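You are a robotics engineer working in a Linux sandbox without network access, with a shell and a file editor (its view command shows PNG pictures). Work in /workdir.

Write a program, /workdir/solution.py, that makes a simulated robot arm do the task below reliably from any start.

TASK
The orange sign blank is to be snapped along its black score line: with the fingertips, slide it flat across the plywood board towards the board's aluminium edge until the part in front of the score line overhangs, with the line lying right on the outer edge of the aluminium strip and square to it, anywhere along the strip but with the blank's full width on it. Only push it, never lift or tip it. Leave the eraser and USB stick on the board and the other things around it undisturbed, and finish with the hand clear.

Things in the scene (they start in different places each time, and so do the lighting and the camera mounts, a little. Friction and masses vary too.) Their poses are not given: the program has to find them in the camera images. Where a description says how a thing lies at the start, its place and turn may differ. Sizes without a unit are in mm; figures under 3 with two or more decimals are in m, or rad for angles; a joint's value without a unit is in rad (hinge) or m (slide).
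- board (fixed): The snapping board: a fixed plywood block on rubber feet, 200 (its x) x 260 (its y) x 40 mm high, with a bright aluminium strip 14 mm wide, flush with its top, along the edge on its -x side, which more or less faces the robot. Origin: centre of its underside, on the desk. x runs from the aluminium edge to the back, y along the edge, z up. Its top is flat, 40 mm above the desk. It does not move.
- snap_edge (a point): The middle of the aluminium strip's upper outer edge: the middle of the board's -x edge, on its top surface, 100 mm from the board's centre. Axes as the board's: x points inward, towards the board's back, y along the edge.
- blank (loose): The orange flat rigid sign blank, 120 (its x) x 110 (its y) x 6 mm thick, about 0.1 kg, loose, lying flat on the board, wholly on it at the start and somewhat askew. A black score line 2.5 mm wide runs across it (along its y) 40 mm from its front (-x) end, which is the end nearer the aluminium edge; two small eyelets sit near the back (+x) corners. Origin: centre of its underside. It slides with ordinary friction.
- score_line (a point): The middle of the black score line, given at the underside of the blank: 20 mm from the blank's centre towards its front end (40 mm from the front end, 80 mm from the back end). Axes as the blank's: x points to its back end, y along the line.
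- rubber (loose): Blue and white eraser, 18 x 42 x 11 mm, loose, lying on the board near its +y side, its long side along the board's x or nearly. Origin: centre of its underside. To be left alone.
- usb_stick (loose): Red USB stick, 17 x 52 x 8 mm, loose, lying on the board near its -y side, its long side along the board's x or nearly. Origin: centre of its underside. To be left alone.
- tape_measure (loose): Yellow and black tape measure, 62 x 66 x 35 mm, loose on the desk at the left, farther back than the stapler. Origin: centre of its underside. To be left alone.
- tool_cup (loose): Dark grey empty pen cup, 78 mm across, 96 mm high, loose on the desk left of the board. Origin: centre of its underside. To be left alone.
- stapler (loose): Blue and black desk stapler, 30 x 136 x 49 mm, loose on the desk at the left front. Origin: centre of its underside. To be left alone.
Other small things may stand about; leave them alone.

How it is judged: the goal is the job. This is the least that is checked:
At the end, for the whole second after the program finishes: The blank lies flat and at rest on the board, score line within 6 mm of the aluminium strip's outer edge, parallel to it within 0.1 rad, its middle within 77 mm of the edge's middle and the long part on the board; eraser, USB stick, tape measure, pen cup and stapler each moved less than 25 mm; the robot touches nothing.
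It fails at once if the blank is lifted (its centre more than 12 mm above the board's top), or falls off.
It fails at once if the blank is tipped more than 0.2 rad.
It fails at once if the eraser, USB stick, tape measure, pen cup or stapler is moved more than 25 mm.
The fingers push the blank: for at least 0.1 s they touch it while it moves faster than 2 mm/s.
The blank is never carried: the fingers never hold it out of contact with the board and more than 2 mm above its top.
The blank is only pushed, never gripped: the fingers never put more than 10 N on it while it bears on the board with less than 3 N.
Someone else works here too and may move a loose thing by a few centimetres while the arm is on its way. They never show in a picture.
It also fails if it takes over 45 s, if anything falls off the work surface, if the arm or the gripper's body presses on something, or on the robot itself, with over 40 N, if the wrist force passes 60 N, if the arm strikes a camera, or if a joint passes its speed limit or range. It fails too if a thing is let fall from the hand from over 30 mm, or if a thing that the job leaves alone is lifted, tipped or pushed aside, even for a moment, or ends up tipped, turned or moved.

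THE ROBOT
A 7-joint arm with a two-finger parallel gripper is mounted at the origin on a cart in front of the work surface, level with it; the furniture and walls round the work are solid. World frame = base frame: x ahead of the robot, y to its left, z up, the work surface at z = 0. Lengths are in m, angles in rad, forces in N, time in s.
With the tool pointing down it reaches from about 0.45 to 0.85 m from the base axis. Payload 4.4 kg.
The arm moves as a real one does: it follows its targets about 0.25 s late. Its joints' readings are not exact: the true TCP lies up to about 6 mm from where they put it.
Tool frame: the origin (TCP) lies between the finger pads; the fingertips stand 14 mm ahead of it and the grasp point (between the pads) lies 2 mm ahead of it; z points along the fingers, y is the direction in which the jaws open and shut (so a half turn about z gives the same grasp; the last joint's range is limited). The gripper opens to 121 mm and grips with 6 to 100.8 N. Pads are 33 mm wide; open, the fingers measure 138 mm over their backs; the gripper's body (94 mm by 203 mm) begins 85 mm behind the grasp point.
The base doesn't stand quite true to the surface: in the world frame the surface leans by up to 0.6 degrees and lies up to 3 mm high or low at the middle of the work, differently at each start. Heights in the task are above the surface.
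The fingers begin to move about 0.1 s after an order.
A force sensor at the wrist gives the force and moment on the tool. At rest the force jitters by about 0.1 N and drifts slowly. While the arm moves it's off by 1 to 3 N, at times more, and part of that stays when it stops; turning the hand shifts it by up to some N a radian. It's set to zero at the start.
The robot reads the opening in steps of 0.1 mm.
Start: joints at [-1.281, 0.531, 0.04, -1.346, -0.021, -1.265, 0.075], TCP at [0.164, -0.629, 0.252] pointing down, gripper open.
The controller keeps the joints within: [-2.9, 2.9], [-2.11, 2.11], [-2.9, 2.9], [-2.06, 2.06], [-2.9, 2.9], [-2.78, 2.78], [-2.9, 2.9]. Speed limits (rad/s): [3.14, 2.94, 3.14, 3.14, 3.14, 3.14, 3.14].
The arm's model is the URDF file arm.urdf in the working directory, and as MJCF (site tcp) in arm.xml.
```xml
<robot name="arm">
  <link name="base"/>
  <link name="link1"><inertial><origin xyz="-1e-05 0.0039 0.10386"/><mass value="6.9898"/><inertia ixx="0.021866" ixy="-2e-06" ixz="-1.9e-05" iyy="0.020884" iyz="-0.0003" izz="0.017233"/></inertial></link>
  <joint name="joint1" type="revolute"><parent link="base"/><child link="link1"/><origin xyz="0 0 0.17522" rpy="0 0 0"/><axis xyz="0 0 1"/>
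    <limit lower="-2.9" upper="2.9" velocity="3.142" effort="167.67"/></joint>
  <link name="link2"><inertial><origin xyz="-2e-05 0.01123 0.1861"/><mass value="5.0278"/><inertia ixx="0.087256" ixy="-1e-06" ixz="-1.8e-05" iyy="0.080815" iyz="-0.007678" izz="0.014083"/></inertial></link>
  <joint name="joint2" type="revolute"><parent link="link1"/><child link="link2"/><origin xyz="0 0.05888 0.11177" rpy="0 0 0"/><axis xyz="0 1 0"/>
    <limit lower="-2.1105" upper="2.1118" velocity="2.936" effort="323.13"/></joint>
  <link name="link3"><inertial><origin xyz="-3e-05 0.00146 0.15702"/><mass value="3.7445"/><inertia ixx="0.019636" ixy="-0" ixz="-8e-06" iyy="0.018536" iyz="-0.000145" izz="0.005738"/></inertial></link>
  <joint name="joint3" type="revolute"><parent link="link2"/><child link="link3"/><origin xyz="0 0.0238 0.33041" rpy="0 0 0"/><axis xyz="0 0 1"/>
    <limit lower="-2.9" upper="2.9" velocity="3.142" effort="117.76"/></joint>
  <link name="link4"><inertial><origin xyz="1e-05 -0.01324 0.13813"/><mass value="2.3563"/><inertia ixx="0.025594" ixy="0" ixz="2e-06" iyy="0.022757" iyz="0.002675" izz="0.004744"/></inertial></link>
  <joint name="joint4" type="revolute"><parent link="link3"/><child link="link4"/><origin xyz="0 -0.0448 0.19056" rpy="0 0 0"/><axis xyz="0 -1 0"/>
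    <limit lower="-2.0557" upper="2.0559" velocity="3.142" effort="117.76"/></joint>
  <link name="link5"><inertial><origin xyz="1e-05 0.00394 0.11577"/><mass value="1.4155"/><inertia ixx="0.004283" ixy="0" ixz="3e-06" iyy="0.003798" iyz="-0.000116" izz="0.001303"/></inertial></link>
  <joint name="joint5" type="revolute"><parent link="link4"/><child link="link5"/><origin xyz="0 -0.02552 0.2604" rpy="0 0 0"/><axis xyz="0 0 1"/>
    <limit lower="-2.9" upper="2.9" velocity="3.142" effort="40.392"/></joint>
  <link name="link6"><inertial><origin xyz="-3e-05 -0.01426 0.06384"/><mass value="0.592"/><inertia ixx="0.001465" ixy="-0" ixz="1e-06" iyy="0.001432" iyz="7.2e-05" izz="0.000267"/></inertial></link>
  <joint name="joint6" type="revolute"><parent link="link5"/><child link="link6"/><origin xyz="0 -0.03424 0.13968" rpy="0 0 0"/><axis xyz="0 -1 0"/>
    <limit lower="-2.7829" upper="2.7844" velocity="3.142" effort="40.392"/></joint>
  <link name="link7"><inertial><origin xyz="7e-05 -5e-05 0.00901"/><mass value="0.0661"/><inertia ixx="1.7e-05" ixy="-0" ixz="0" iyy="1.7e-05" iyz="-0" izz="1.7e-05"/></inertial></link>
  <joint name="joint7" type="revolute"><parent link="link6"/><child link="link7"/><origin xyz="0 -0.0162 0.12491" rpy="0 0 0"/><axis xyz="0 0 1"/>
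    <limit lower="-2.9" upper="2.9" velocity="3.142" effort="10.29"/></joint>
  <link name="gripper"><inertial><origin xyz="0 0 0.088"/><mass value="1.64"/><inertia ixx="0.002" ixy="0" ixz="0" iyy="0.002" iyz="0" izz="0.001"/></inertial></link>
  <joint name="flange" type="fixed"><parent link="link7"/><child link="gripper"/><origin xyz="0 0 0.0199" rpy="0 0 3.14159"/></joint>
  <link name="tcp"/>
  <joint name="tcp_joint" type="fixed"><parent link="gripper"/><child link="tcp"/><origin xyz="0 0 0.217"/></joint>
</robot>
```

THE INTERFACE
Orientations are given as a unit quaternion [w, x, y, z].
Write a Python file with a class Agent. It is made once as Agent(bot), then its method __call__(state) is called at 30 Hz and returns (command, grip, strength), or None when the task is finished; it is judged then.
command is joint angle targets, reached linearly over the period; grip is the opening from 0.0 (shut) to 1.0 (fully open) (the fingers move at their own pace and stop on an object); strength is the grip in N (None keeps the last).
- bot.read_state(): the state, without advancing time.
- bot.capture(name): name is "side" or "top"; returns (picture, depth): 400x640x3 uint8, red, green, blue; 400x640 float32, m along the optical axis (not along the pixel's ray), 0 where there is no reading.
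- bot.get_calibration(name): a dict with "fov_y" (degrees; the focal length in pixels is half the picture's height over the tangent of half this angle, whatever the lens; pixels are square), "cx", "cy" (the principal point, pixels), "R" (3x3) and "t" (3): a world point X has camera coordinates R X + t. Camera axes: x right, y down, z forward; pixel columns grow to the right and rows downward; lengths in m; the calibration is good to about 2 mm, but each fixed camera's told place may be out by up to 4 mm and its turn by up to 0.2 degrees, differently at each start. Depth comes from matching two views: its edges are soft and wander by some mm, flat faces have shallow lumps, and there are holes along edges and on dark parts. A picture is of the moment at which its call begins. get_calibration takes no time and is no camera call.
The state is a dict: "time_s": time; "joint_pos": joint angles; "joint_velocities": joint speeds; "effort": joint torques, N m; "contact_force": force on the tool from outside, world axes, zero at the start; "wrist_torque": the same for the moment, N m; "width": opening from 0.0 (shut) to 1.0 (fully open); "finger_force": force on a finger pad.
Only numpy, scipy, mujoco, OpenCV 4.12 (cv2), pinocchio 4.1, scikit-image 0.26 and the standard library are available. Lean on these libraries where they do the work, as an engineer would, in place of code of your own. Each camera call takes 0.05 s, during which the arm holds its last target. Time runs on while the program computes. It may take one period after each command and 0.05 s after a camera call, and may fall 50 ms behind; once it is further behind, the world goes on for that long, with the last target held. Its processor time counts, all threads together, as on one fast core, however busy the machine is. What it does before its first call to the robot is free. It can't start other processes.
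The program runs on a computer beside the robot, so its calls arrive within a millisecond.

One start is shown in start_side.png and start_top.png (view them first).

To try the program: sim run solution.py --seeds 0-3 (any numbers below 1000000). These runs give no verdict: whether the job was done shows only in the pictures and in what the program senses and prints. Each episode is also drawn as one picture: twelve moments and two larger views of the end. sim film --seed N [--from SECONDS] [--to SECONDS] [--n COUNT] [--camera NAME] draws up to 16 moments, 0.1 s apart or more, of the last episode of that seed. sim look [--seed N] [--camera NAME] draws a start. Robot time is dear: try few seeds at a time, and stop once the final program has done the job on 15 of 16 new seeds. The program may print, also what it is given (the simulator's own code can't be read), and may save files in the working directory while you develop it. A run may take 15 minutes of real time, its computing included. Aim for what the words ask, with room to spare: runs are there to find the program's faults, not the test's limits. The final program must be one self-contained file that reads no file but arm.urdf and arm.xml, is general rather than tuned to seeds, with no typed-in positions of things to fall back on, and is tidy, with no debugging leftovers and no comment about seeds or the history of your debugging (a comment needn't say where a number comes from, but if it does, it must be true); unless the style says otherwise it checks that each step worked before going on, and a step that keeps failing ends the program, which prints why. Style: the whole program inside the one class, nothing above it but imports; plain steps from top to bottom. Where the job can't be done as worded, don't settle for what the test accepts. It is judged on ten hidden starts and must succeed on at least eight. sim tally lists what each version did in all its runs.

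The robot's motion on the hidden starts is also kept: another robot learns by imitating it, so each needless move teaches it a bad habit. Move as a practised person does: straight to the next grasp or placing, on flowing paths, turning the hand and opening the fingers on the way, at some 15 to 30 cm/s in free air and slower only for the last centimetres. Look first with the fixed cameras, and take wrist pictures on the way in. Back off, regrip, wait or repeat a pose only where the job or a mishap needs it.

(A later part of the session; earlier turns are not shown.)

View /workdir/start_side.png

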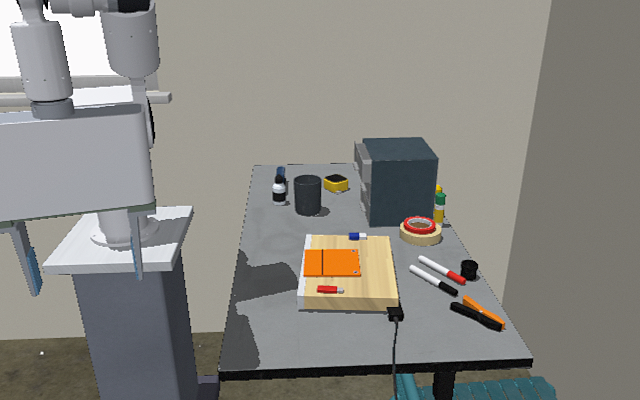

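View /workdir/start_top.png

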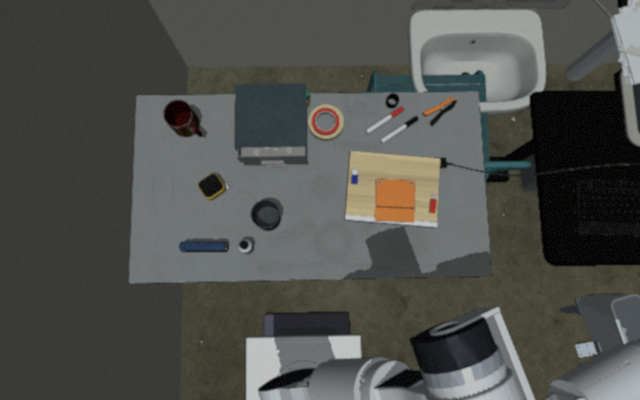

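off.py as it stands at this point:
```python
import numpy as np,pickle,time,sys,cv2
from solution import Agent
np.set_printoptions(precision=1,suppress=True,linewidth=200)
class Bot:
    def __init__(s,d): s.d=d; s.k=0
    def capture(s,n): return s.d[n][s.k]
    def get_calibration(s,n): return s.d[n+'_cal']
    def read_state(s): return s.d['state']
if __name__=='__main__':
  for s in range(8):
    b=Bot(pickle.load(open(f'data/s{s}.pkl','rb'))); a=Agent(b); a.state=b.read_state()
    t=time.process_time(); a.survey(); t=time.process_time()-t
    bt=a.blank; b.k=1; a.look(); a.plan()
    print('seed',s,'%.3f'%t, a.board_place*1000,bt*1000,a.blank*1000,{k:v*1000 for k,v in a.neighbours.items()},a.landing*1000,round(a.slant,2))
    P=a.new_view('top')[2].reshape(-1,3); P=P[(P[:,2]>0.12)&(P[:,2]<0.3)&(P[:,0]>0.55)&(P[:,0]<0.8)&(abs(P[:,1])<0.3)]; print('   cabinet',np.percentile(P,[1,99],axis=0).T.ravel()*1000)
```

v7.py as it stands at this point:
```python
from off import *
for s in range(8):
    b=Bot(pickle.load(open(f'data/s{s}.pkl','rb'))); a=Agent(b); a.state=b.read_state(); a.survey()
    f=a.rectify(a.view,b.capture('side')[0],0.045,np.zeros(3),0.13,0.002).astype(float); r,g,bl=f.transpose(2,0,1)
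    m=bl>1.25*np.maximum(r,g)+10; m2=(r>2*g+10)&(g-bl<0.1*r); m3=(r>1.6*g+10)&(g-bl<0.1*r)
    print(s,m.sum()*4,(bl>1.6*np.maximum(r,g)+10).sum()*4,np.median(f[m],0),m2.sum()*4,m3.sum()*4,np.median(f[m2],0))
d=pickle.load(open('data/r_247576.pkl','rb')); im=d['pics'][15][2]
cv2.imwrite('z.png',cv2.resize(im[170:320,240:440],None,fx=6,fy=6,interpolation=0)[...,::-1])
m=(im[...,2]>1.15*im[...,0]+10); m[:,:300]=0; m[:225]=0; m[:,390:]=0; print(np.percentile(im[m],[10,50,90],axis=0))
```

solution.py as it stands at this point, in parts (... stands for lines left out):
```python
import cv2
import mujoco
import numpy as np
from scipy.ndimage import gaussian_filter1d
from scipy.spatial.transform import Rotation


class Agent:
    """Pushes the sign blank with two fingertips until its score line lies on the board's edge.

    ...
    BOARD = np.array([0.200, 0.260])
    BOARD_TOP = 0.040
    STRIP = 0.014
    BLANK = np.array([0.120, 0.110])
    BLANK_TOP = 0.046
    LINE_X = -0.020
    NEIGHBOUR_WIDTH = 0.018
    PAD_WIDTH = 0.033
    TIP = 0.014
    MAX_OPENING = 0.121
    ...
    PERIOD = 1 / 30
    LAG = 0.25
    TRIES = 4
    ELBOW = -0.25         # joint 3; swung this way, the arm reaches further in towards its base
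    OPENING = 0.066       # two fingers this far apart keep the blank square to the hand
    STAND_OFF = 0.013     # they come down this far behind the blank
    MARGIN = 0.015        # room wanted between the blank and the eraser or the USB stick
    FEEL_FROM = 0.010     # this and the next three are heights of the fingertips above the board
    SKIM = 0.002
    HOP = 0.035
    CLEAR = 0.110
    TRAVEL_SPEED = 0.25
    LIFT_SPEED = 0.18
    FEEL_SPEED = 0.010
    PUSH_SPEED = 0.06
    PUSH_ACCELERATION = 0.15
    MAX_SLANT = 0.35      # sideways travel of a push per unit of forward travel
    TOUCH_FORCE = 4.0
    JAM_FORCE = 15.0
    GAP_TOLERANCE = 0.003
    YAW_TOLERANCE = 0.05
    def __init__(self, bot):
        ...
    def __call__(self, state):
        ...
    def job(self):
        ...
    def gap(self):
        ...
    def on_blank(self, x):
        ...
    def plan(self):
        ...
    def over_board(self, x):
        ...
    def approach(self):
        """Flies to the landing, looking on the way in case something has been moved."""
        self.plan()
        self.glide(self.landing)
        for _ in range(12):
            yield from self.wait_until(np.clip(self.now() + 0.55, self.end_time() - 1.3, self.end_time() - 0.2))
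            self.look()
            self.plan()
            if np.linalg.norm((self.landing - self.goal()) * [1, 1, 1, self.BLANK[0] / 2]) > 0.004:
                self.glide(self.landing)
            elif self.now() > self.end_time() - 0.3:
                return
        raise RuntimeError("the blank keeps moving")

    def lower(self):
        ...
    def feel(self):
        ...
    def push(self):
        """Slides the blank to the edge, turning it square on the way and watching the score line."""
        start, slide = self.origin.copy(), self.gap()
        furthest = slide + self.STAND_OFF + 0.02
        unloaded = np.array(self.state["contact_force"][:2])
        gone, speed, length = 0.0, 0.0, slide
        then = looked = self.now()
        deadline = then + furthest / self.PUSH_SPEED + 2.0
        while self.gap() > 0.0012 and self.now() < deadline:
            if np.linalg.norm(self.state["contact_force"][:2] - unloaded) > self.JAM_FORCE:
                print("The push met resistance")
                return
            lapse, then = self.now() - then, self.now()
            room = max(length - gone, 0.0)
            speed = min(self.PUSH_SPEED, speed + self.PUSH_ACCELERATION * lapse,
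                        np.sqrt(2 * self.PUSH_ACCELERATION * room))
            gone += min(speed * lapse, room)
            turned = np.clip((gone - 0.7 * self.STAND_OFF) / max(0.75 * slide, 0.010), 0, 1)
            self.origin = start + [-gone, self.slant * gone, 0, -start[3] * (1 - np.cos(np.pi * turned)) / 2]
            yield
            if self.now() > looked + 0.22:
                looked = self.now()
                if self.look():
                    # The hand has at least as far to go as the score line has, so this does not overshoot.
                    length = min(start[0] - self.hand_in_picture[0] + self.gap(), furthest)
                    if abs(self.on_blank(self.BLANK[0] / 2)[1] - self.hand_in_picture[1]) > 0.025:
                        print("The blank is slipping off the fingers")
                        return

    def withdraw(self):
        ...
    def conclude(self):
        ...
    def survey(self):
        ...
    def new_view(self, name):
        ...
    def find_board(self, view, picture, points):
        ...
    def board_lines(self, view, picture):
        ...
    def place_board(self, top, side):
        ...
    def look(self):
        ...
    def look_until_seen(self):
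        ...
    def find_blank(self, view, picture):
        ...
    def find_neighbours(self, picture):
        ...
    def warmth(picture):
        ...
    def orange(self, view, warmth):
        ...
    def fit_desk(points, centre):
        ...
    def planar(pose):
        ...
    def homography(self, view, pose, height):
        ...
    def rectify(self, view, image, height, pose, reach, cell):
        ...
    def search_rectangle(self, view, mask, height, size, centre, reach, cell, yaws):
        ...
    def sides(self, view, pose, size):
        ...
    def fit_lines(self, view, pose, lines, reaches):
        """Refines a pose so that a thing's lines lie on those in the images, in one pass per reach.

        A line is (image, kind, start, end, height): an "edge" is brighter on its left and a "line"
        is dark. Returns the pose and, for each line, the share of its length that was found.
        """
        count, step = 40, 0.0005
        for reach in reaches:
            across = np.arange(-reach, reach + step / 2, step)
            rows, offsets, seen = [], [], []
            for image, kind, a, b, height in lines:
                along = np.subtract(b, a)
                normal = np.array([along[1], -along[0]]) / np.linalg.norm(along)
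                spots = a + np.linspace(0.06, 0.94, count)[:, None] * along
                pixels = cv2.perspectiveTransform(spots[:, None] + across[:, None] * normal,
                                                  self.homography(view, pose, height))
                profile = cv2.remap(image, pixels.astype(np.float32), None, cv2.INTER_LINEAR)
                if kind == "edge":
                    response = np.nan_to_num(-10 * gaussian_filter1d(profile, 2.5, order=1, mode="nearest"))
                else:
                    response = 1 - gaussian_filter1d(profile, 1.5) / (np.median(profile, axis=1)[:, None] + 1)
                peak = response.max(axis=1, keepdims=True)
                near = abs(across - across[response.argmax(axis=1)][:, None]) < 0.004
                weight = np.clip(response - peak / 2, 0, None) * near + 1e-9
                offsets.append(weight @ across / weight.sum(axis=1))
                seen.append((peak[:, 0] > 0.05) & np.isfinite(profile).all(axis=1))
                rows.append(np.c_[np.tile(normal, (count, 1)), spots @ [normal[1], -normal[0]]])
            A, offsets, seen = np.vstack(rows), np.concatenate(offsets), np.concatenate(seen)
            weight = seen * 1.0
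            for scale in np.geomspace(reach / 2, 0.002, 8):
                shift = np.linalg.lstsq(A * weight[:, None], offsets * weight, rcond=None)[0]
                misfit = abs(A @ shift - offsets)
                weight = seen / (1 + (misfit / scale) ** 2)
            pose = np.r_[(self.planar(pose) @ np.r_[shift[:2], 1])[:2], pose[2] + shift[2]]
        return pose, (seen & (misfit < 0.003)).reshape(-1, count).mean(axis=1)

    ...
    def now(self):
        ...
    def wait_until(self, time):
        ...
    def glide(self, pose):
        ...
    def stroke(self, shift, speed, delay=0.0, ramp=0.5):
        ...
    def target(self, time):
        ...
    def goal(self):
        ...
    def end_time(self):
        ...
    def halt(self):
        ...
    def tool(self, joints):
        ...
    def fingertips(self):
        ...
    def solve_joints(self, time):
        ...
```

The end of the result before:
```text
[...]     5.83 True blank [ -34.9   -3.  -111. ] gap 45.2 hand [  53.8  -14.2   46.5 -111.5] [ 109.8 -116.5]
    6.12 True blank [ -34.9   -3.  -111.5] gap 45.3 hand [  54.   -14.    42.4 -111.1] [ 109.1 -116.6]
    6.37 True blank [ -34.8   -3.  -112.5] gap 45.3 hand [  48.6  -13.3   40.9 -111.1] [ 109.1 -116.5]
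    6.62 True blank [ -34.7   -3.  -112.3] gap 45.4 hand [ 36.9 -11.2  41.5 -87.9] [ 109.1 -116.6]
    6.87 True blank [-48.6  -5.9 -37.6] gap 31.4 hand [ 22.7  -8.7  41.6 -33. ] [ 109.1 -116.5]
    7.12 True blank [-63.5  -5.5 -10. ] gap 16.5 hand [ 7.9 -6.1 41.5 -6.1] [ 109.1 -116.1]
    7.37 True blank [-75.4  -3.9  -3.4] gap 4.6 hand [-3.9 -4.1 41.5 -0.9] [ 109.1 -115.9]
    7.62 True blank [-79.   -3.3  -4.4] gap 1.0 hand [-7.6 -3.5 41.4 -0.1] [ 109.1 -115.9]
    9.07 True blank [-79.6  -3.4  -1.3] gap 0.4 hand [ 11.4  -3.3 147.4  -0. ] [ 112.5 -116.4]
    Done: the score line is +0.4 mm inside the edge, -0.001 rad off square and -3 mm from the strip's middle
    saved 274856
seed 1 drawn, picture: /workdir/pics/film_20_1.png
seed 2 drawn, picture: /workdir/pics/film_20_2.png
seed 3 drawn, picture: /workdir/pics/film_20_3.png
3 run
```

```bash
cd /workdir; python3 - <<'E'
s=open('solution.py').read()
s=s.replace('''                    if abs(self.on_blank(self.BLANK[0] / 2)[1] - self.hand_in_picture[1]) > 0.025:
                        print("The blank is slipping off the fingers")
''','''                    behind, aside = self.hand_in_picture[:2] - self.on_blank(self.BLANK[0] / 2)
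                    if behind < -0.003 or abs(aside) > 0.025:
                        print("The fingers have lost the blank's back end")
''')
open('solution.py','w').write(s)
import pickle,numpy as np,cv2
T=[]
for k in (247576,331921,205443,274856,291109,288284,555257,506439):
    d=pickle.load(open('data/r_%d.pkl'%k,'rb')); p=[x for x in d['pics'] if x[1]=='side']
    a,b=p[0][2],p[-1][2]
    T.append(cv2.resize(cv2.addWeighted(a,.5,b,.5,0)[120:340,220:520],None,fx=1.6,fy=1.6))
    L=d['log']; print(k, L[:,15].min().round(2))
cv2.imwrite('z.png',np.vstack([np.hstack(T[:4]),np.hstack(T[4:])])[...,::-1])
E
```

View /workdir/z.png

```text
247576 -1.88
331921 -1.82
205443 -1.72
274856 -1.78
291109 -1.77
288284 -1.9
555257 -1.87
506439 -1.94
```

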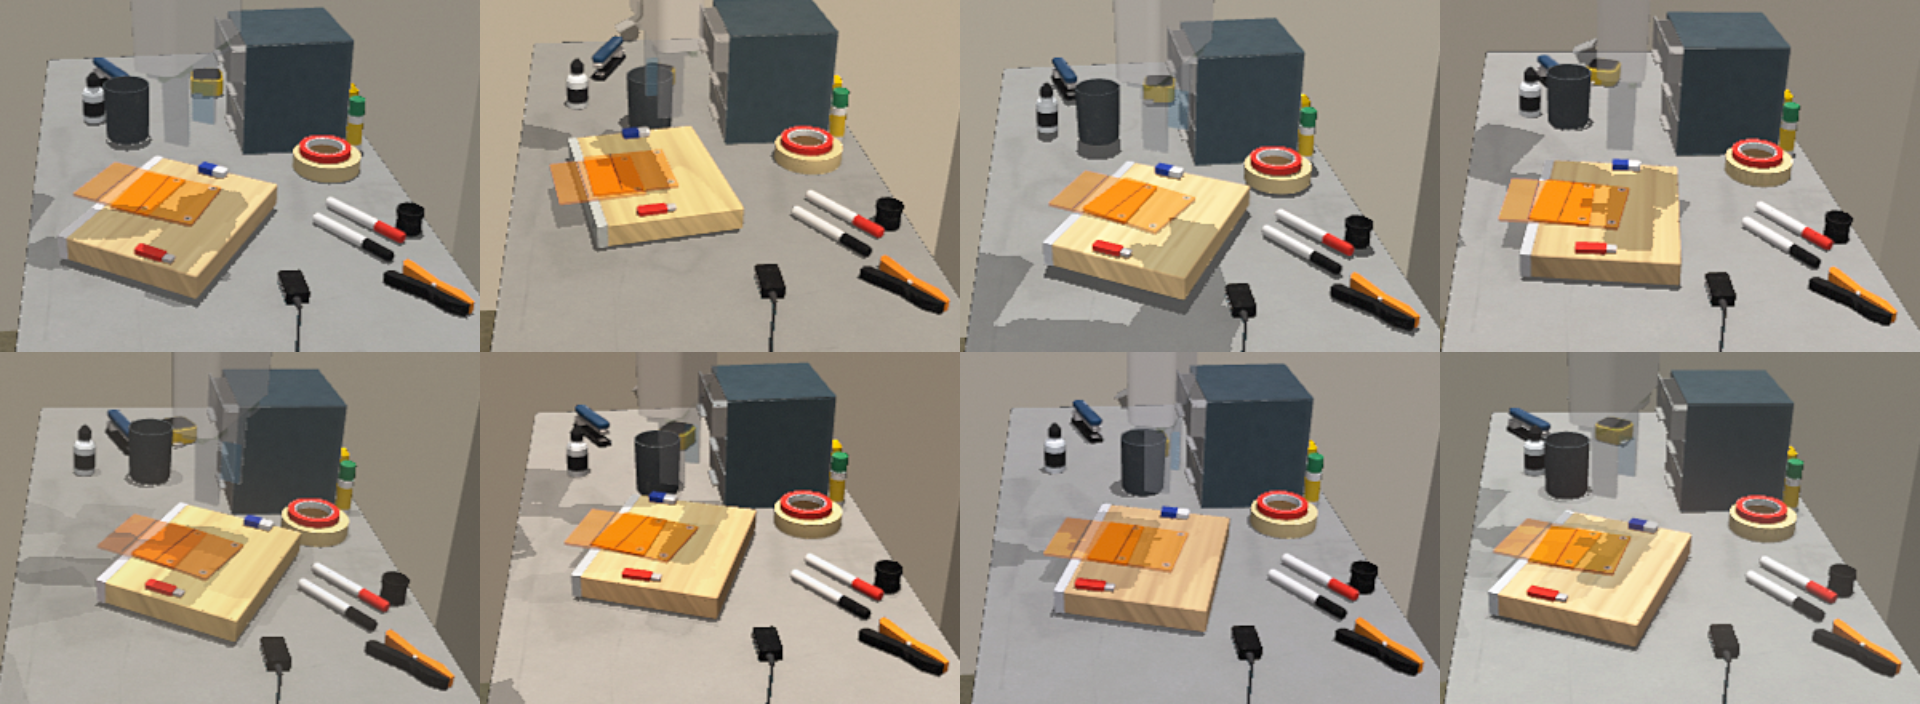

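```bash
cd /workdir; cp solution.py prev.py; python3 - <<'E'
s=open('solution.py').read()
s=s.replace('''                    response = 1 - gaussian_filter1d(profile, 1.5) / (np.median(profile, axis=1)[:, None] + 1)
''','''                    smooth = gaussian_filter1d(profile, 1.5, mode="nearest") + 1
                    response = 1 - smooth / grey_closing(smooth, size=(1, 23), mode="nearest")
''').replace("import gaussian_filter1d","import gaussian_filter1d, grey_closing")
s=s.replace('''> 0.004:
                self.glide(self.landing)''','''> 0.004:
                print(f"Re-aiming by {1000 * np.linalg.norm((self.landing - self.goal())[:2]):.0f} mm")
                self.glide(self.landing)''')
open('solution.py','w').write(s)
E
cat > cmp.py <<'E'
from off import *
import prev
for s,k in enumerate((247576,331921,205443,274856,291109,288284,555257,506439)):
    d=pickle.load(open('data/r_%d.pkl'%k,'rb')); R=[]
    for A in (prev.Agent,Agent):
        b=Bot(pickle.load(open(f'data/s{s}.pkl','rb'))); a=A(b); a.state=b.read_state(); a.survey(); t0=a.blank
        r=[a.find_blank(a.view,p[2]) for p in d['pics'] if p[1]=='side']
        R.append(np.array([x if x is not None else [np.nan]*3 for x in r]))
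    print(s,t0*1000,'missed',[int(np.isnan(r[:,0]).sum()) for r in R],'max diff',np.nanmax(abs(R[0]-R[1]),0)*1000)
E
python3 cmp.py; sed -n 1,230p solution.py
```

```text
0 [-19.1  16.3  76.4] missed [0, 0] max diff [0.  0.  0.3]
1 [-30.   -3.4 -28.6] missed [0, 0] max diff [0.  0.  0.1]
2 [ -23.6    8.9 -139.7] missed [2, 2] max diff [0.  0.  0.3]
3 [ -34.8   -3.2 -111.3] missed [0, 0] max diff [0.  0.1 0.2]
4 [ -23.8   -5.3 -101.6] missed [0, 0] max diff [0.  0.  0.2]
5 [ -35.8   -5.9 -150.8] missed [0, 0] max diff [0.  0.1 0.3]
6 [-15.1   5.1 -56.5] missed [0, 0] max diff [0.  0.1 0.8]
7 [-30.3  14.2 101.8] missed [0, 0] max diff [0.  0.2 1.2]
import cv2
import mujoco
import numpy as np
from scipy.ndimage import gaussian_filter1d, grey_closing
from scipy.spatial.transform import Rotation


class Agent:
    """Pushes the sign blank with two fingertips until its score line lies on the board's edge.

    Poses are in the board's frame (x inward from the aluminium edge, y along it, z above the
    desk) unless said otherwise: (x, y, yaw) for things and (x, y, z, yaw) for the fingertips.
    """

    # Sizes of the things and of the hand (m).
    BOARD = np.array([0.200, 0.260])
    BOARD_TOP = 0.040
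    STRIP = 0.014
    BLANK = np.array([0.120, 0.110])
    BLANK_TOP = 0.046
    LINE_X = -0.020
    NEIGHBOUR_WIDTH = 0.018
    PAD_WIDTH = 0.033
    TIP = 0.014
    MAX_OPENING = 0.121

    # How the job is done (m, rad, s, N).
    PERIOD = 1 / 30
    LAG = 0.25
    TRIES = 4
    ELBOW = -0.25         # joint 3; swung this way, the arm reaches further in towards its base
    OPENING = 0.066       # two fingers this far apart keep the blank square to the hand
    STAND_OFF = 0.013     # they come down this far behind the blank
    MARGIN = 0.015        # room wanted between the blank and the eraser or the USB stick
    FEEL_FROM = 0.010     # this and the next three are heights of the fingertips above the board
    SKIM = 0.002
    HOP = 0.035
    CLEAR = 0.110
    TRAVEL_SPEED = 0.25
    LIFT_SPEED = 0.18
    FEEL_SPEED = 0.010
    PUSH_SPEED = 0.06
    PUSH_ACCELERATION = 0.15
    MAX_SLANT = 0.35      # sideways travel of a push per unit of forward travel
    TOUCH_FORCE = 4.0
    JAM_FORCE = 15.0
    GAP_TOLERANCE = 0.003
    YAW_TOLERANCE = 0.05

    def __init__(self, bot):
        self.bot = bot
        cv2.setNumThreads(1)
        self.model = mujoco.MjModel.from_xml_path("arm.xml")
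        self.data = mujoco.MjData(self.model)
        self.neighbours = {}  # the y at which the eraser and the USB stick were last seen
        self.floor = None     # the fingertips' height reading when they rest on the board
        self.strokes = []
        self.steps = self.job()

    def __call__(self, state):
        self.state = state
        try:
            next(self.steps)
            self.joints = self.solve_joints(self.now() + self.PERIOD)
        except StopIteration:
            return None
        except RuntimeError as why:
            print("Stopped:", why)
            return None
        return self.joints, self.OPENING / self.MAX_OPENING, None

    # ---------------------------------------------------------------- the job

    def job(self):
        """The steps of the job; every yield lets one control period pass."""
        self.survey()
        self.joints = np.array(self.state["joint_pos"])
        self.origin, self.first_elbow, self.set_off = self.fingertips(), self.joints[2], self.now()
        for _ in range(self.TRIES):
            yield from self.approach()
            trouble = yield from self.lower()
            if trouble:
                print("Not ready to push:", trouble)
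                continue
            yield from self.push()
            yield from self.withdraw()
            self.look_until_seen()
            if self.gap() < self.GAP_TOLERANCE:
                self.conclude()
                return
            print(f"The push fell {1000 * self.gap():.0f} mm short")
        if self.goal()[2] < self.BOARD_TOP + self.HOP:
            yield from self.withdraw()
        raise RuntimeError(f"the blank is not in place after {self.TRIES} tries")

    def gap(self):
        """How far the score line's middle lies inside the edge."""
        return self.blank[0] + self.LINE_X * np.cos(self.blank[2]) + self.BOARD[0] / 2

    def on_blank(self, x):
        """The point of the board's frame that lies at x on the blank's middle line."""
        return (self.planar(self.blank) @ [x, 0, 1])[:2]

    def plan(self):
        """Chooses where the fingertips come down (landing) and how far sideways they steer (slant)."""
        # The lane along the strip in which the blank's centre passes both its neighbours.
        beside = (self.BLANK[1] + self.NEIGHBOUR_WIDTH) / 2
        strip_end = (self.BOARD[1] - self.BLANK[1]) / 2
        right = max([-strip_end] + [y + beside for y in self.neighbours.values() if y < self.blank[1]])
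        left = min([strip_end] + [y - beside for y in self.neighbours.values() if y >= self.blank[1]])
        if left <= right:
            raise RuntimeError("the blank does not fit between the eraser and the USB stick")
        margin = min(self.MARGIN, (left - right) / 2)
        lane = np.clip(self.blank[1], right + margin, left - margin)

        x, y = self.on_blank(self.BLANK[0] / 2 + self.STAND_OFF + self.PAD_WIDTH / 2)
        travel = max(self.gap(), 0.0) + self.STAND_OFF
        self.slant = np.clip((lane - y) / travel, -self.MAX_SLANT, self.MAX_SLANT)
        # Just behind the blank and square to it, a little off its middle if a neighbour is close.
        y += np.clip(np.clip(y, right, left) - y, -0.010, 0.010)
        surface = self.BOARD_TOP
        if self.floor is None and not self.over_board(x):
            # There is no board to feel behind the blank, so the height is taken from the blank's top.
            (x, y), surface = self.on_blank(self.BLANK[0] / 6), self.BLANK_TOP
        self.landing = np.array([x, y, surface + self.FEEL_FROM, self.blank[2]])

    def over_board(self, x):
        """Whether at least half of each fingertip has the board beneath it."""
        return x < self.BOARD[0] / 2

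    def approach(self):
        """Flies to the landing, looking on the way in case something has been moved."""
        self.plan()
        self.glide(self.landing)
        for _ in range(12):
            yield from self.wait_until(np.clip(self.now() + 0.55, self.end_time() - 1.3, self.end_time() - 0.2))
            self.look()
            self.plan()
            if np.linalg.norm((self.landing - self.goal()) * [1, 1, 1, self.BLANK[0] / 2]) > 0.004:
                print(f"Re-aiming by {1000 * np.linalg.norm((self.landing - self.goal())[:2]):.0f} mm")
                self.glide(self.landing)
            elif self.now() > self.end_time() - 0.3:
                return
        raise RuntimeError("the blank keeps moving")

    def lower(self):
        """Brings the fingertips to skimming height behind the blank; returns what is amiss, if anything."""
        blank_before, above = self.blank, self.goal()
        if self.floor is None or self.over_board(above[0]):
            touch = yield from self.feel()
            self.halt()
            if touch is None:
                self.floor = None
                yield from self.wait_until(self.now() + self.stroke(above - self.goal(), self.LIFT_SPEED))
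                return "the fingertips felt nothing"
            self.origin[2] = touch + self.SKIM
            self.floor = touch - (above[2] - self.FEEL_FROM - self.BOARD_TOP)
            yield
        else:
            self.stroke([0, 0, self.floor + self.SKIM - above[2], 0], self.LIFT_SPEED)
            yield from self.wait_until(self.end_time())
            self.halt()
        self.look_until_seen()
        if np.linalg.norm(self.blank[:2] - blank_before[:2]) > 0.008:
            self.floor = None  # the fingers may have come down on the blank
            return "the blank has been moved"
        self.plan()
        if np.linalg.norm(self.landing[:2] - above[:2]) > 0.015:
            return "the fingertips are not yet behind the blank"
        return None

    def feel(self):
        """Sinks slowly until the wrist feels something; returns the fingertips' height there, or None."""
        # The force reading is unsteady until the arm has slowed down, so only a hard knock counts till then.
        slow_below = self.goal()[2] + 0.004
        self.stroke([0, 0, -2.5 * self.FEEL_FROM, 0], self.FEEL_SPEED, ramp=0.2)
        forces = []
        while self.now() < self.end_time() + self.LAG:
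            forces.append(self.state["contact_force"][2])
            height = self.fingertips()[2]
            if forces[-1] - np.median(forces[-15:]) > (self.TOUCH_FORCE if height < slow_below else self.JAM_FORCE):
                return height
            yield
        return None

    def push(self):
        """Slides the blank to the edge, turning it square on the way and watching the score line."""
        start, slide = self.origin.copy(), self.gap()
        furthest = slide + self.STAND_OFF + 0.02
        unloaded = np.array(self.state["contact_force"][:2])
        gone, speed, length = 0.0, 0.0, slide
        then = looked = self.now()
        deadline = then + furthest / self.PUSH_SPEED + 2.0
        while self.gap() > 0.0012 and self.now() < deadline:
            if np.linalg.norm(self.state["contact_force"][:2] - unloaded) > self.JAM_FORCE:
                print("The push met resistance")
                return
            lapse, then = self.now() - then, self.now()
            room = max(length - gone, 0.0)
            speed = min(self.PUSH_SPEED, speed + self.PUSH_ACCELERATION * lapse,
                        np.sqrt(2 * self.PUSH_ACCELERATION * room))
            gone += min(speed * lapse, room)
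            turned = np.clip((gone - 0.7 * self.STAND_OFF) / max(0.75 * slide, 0.010), 0, 1)
            self.origin = start + [-gone, self.slant * gone, 0, -start[3] * (1 - np.cos(np.pi * turned)) / 2]
            yield
            if self.now() > looked + 0.22:
                looked = self.now()
                if self.look():
                    # The hand has at least as far to go as the score line has, so this does not overshoot.
                    length = min(start[0] - self.hand_in_picture[0] + self.gap(), furthest)
                    behind, aside = self.hand_in_picture[:2] - self.on_blank(self.BLANK[0] / 2)
                    if behind < -0.003 or abs(aside) > 0.025:
                        print("The fingers have lost the blank's back end")
                        return

    def withdraw(self):
        """Backs off the blank and rises, in one curve."""
        self.stroke([0.02, 0, 0, 0], self.TRAVEL_SPEED)
        self.stroke([0, 0, self.BOARD_TOP + self.CLEAR - self.goal()[2], 0], self.LIFT_SPEED, delay=0.12, ramp=0.4)
        yield from self.wait_until(self.end_time() + self.LAG)

    def conclude(self):
        """Reports how the blank lies; its front end is too near the arm's base for it to be pushed back."""
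        result = (f"the score line is {1000 * self.gap():+.1f} mm inside the edge, "
                  f"{self.blank[2]:+.3f} rad off square and {1000 * self.blank[1]:+.0f} mm from the strip's middle")
        on_strip = abs(self.blank[1]) < (self.BOARD[1] - self.BLANK[1]) / 2
        if abs(self.gap()) > self.GAP_TOLERANCE or abs(self.blank[2]) > self.YAW_TOLERANCE or not on_strip:
            raise RuntimeError(f"{result}, which pushing further cannot mend")
        print("Done:", result)
```

```bash
cd /workdir; sim run solution.py --seeds 100-105
```

```text
seed 100: ran (9.68 s, 0.05 s of it while the program computed)
  peaks (forces smoothed over 0.04 s; joint_speed as a share of its limit): {'wrist_N': 12.64, 'joint_speed': 0.17}
  printed:
    Done: the score line is -1.0 mm inside the edge, -0.002 rad off square and +6 mm from the strip's middle
seed 101: ran (9.5 s, 0.05 s of it while the program computed)
  peaks (forces smoothed over 0.04 s; joint_speed as a share of its limit): {'wrist_N': 12.27, 'joint_speed': 0.17}
  printed:
    Done: the score line is +0.1 mm inside the edge, -0.004 rad off square and +16 mm from the strip's middle
seed 102: ran (9.38 s, 0.07 s of it while the program computed)
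  peaks (forces smoothed over 0.04 s; joint_speed as a share of its limit): {'wrist_N': 14.5, 'joint_speed': 0.18}
  printed:
    Done: the score line is -0.2 mm inside the edge, -0.004 rad off square and -1 mm from the strip's middle
seed 103: ran (9.55 s, 0.07 s of it while the program computed)
  peaks (forces smoothed over 0.04 s; joint_speed as a share of its limit): {'wrist_N': 11.6, 'joint_speed': 0.17}
  printed:
    Done: the score line is +0.2 mm inside the edge, -0.004 rad off square and -15 mm from the strip's middle
seed 104: ran (9.23 s, 0.05 s of it while the program computed)
  peaks (forces smoothed over 0.04 s; joint_speed as a share of its limit): {'wrist_N': 11.96, 'joint_speed': 0.17}
  printed:
    Done: the score line is -0.2 mm inside the edge, +0.001 rad off square and +9 mm from the strip's middle
seed 105: ran (9.47 s, 0.05 s of it while the program computed)
  peaks (forces smoothed over 0.04 s; joint_speed as a share of its limit): {'wrist_N': 11.8, 'joint_speed': 0.18}
  printed:
    Done: the score line is -0.1 mm inside the edge, -0.011 rad off square and -10 mm from the strip's middle
seed 100 drawn, picture: /workdir/pics/film_26_100.png
seed 101 drawn, picture: /workdir/pics/film_26_101.png
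seed 102 drawn, picture: /workdir/pics/film_26_102.png
seed 103 drawn, picture: /workdir/pics/film_26_103.png
seed 104 drawn, picture: /workdir/pics/film_26_104.png
seed 105 drawn, picture: /workdir/pics/film_26_105.png
6 run
```

View /workdir/pics/film_26_100.png

```bash
cd /workdir; sim run solution.py --seeds 106-110
```

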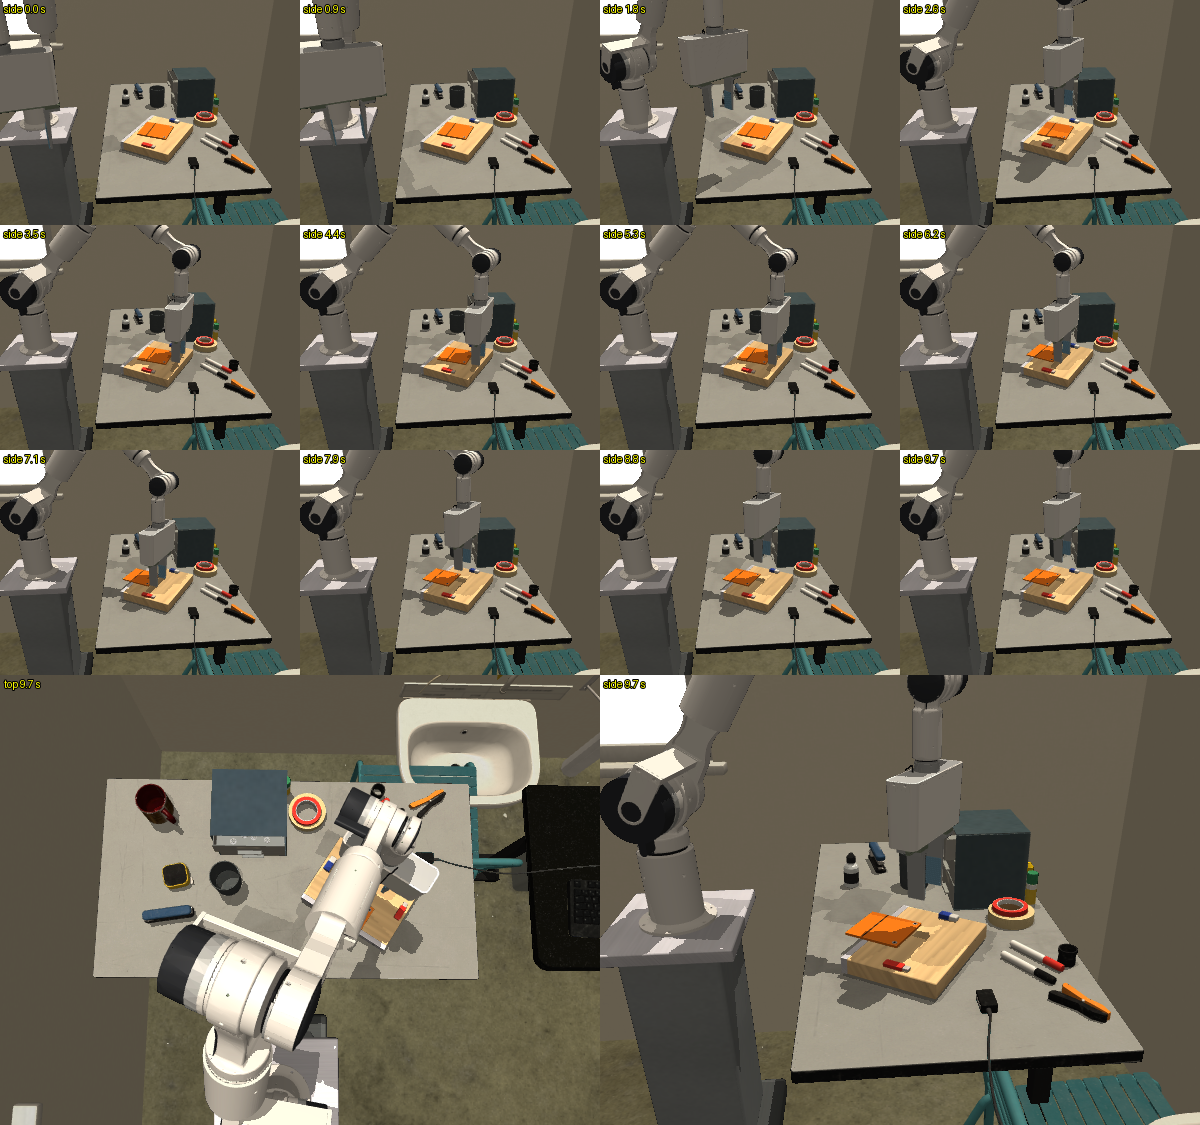

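```text
seed 106: ran (9.36 s, 0.06 s of it while the program computed)
  peaks (forces smoothed over 0.04 s; joint_speed as a share of its limit): {'wrist_N': 10.1, 'joint_speed': 0.16}
  printed:
    Done: the score line is +0.0 mm inside the edge, -0.007 rad off square and -14 mm from the strip's middle
seed 107: ran (9.07 s, 0.05 s of it while the program computed)
  peaks (forces smoothed over 0.04 s; joint_speed as a share of its limit): {'wrist_N': 12.14, 'joint_speed': 0.17}
  printed:
    Done: the score line is -0.1 mm inside the edge, -0.005 rad off square and -17 mm from the strip's middle
seed 108: ran (9.32 s, 0.07 s of it while the program computed)
  peaks (forces smoothed over 0.04 s; joint_speed as a share of its limit): {'wrist_N': 11.94, 'joint_speed': 0.17}
  printed:
    Done: the score line is -0.1 mm inside the edge, -0.003 rad off square and -19 mm from the strip's middle
seed 109: ran (8.88 s, 0.07 s of it while the program computed)
  peaks (forces smoothed over 0.04 s; joint_speed as a share of its limit): {'wrist_N': 12.21, 'joint_speed': 0.17}
  printed:
    Done: the score line is +0.1 mm inside the edge, -0.005 rad off square and -11 mm from the strip's middle
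seed 110: ran (9.12 s, 0.06 s of it while the program computed)
  peaks (forces smoothed over 0.04 s; joint_speed as a share of its limit): {'wrist_N': 12.01, 'joint_speed': 0.17}
  printed:
    Done: the score line is +0.3 mm inside the edge, -0.005 rad off square and +17 mm from the strip's middle
seed 106 drawn, picture: /workdir/pics/film_31_106.png
seed 107 drawn, picture: /workdir/pics/film_31_107.png
seed 108 drawn, picture: /workdir/pics/film_31_108.png
seed 109 drawn, picture: /workdir/pics/film_31_109.png
seed 110 drawn, picture: /workdir/pics/film_31_110.png
5 run
```

```bash
cd /workdir; sim run solution.py --seeds 111-115 | grep -v drawn; python3 - <<'E'
import cv2,glob,numpy as np
T=[]
for s in range(100,116):
    im=cv2.imread(glob.glob(f'pics/film_*_{s}.png')[0])[675:,600:]
    h=cv2.cvtColor(im,cv2.COLOR_BGR2HSV); m=((h[...,1]>190)&(h[...,0]>6)&(h[...,0]<20)&(h[...,2]>90)).astype(np.uint8)
    m=cv2.morphologyEx(m,cv2.MORPH_CLOSE,np.ones((3,3)))
    n,_,st,c=cv2.connectedComponentsWithStats(m); x,y=c[1+st[1:,4].argmax()].astype(int)
    t=cv2.resize(im[y-45:y+75,x-55:x+105],None,fx=3,fy=3,interpolation=cv2.INTER_CUBIC); cv2.putText(t,str(s),(5,20),0,.7,(0,255,255),2); T.append(t)
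cv2.imwrite('z.png',np.vstack([np.hstack(T[i:i+4]) for i in range(0,16,4)]))
E
sim tally
```

View /workdir/z.png

```text
seed 111: ran (9.05 s, 0.07 s of it while the program computed)
  peaks (forces smoothed over 0.04 s; joint_speed as a share of its limit): {'wrist_N': 11.81, 'joint_speed': 0.17}
  printed:
    Done: the score line is +0.7 mm inside the edge, -0.005 rad off square and -16 mm from the strip's middle
seed 112: ran (8.92 s, 0.06 s of it while the program computed)
  peaks (forces smoothed over 0.04 s; joint_speed as a share of its limit): {'wrist_N': 12.87, 'joint_speed': 0.17}
  printed:
    Done: the score line is -0.8 mm inside the edge, -0.005 rad off square and +0 mm from the strip's middle
seed 113: ran (8.85 s, 0.07 s of it while the program computed)
  peaks (forces smoothed over 0.04 s; joint_speed as a share of its limit): {'wrist_N': 12.32, 'joint_speed': 0.17}
  printed:
    Done: the score line is +0.3 mm inside the edge, -0.000 rad off square and +19 mm from the strip's middle
seed 114: ran (9.42 s, 0.07 s of it while the program computed)
  peaks (forces smoothed over 0.04 s; joint_speed as a share of its limit): {'wrist_N': 12.41, 'joint_speed': 0.17}
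  printed:
    Done: the score line is +0.0 mm inside the edge, -0.009 rad off square and +5 mm from the strip's middle
seed 115: ran (9.2 s)
  peaks (forces smoothed over 0.04 s; joint_speed as a share of its limit): {'wrist_N': 14.83, 'joint_speed': 0.18}
  printed:
    Done: the score line is +0.1 mm inside the edge, -0.009 rad off square and -16 mm from the strip's middle
5 run
version 1, grab.py: 8 runs, on seeds 0-7; peak wrist force 0 N, highest fall 0 mm, largest shift of a thing to be left alone 0 mm
version 2, dev.py: 1 runs, on seeds 0; peak wrist force 13 N, highest fall 0 mm, largest shift of a thing to be left alone 0 mm
version 3, dev.py: 4 runs, on seeds 4-7; peak wrist force 16 N, highest fall 0 mm, largest shift of a thing to be left alone 0 mm
version 4, dev.py: 4 runs, on seeds 0-3; peak wrist force 60 N, highest fall 0 mm, largest shift of a thing to be left alone 0 mm
version 5, dev.py: 3 runs, on seeds 1-3; peak wrist force 16 N, highest fall 0 mm, largest shift of a thing to be left alone 0 mm
version 6, solution.py as it stands: 16 runs, on seeds 100-115; peak wrist force 15 N, highest fall 0 mm, largest shift of a thing to be left alone 0 mm
```

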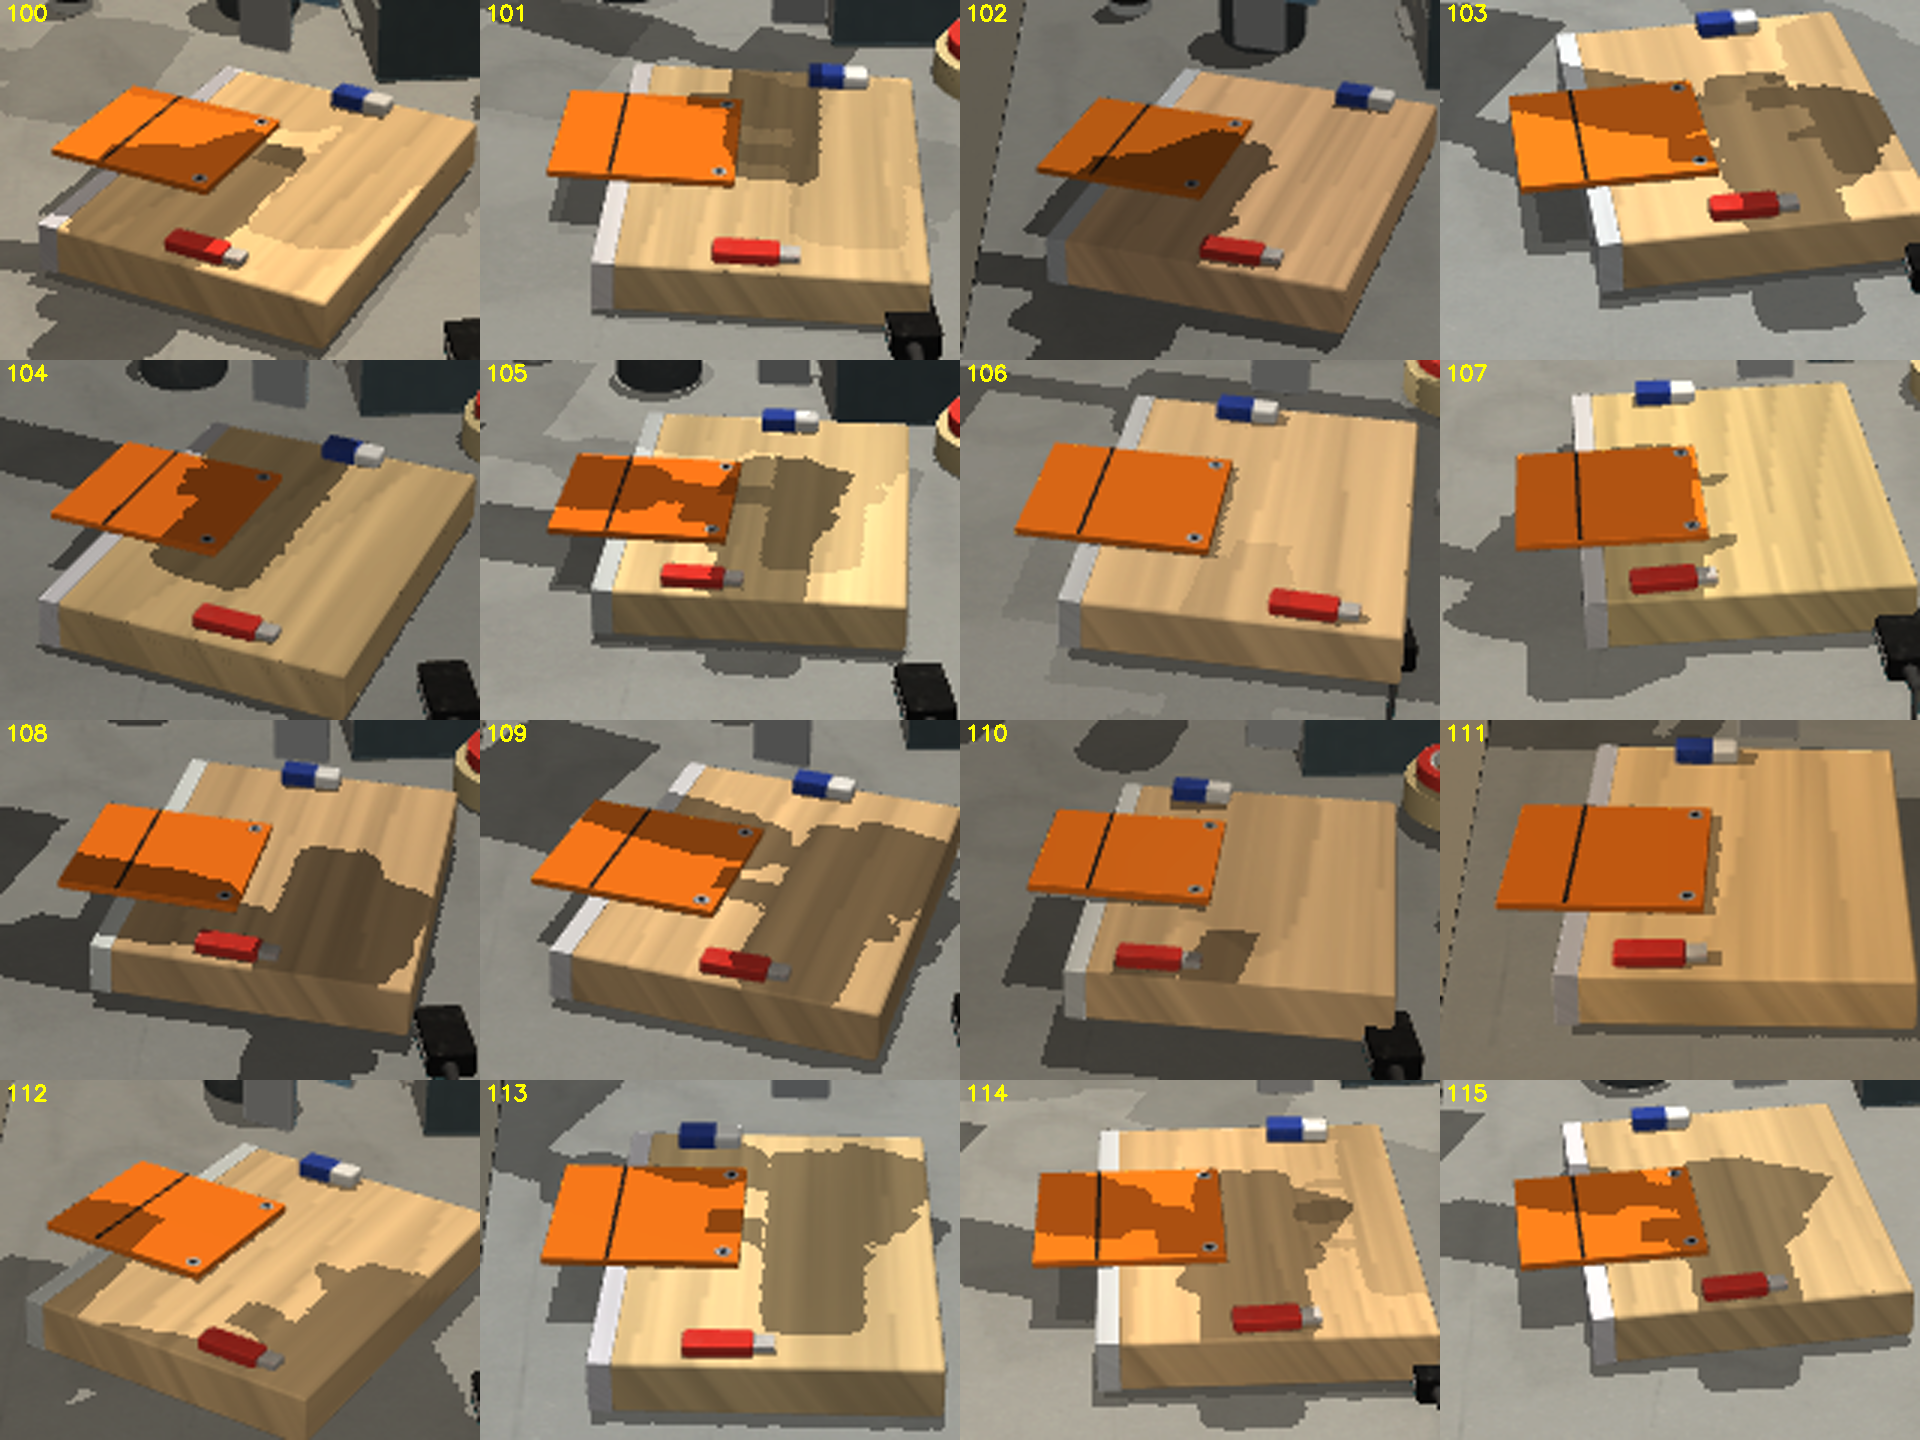

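```bash
cd /workdir; rm -rf data __pycache__ dev.py prev.py grab.py off.py cmp.py rect.py reach.py dv.py v6.py v7.py z.py tail.txt inj.txt z.png dv.png r_top.png r_side.png; ls; sim tally | tail -1
```

```text
arm.urdf
arm.xml
pics
solution.py
start_side.png
start_top.png
version 6, solution.py as it stands: 16 runs, on seeds 100-115; peak wrist force 15 N, highest fall 0 mm, largest shift of a thing to be left alone 0 mm
```

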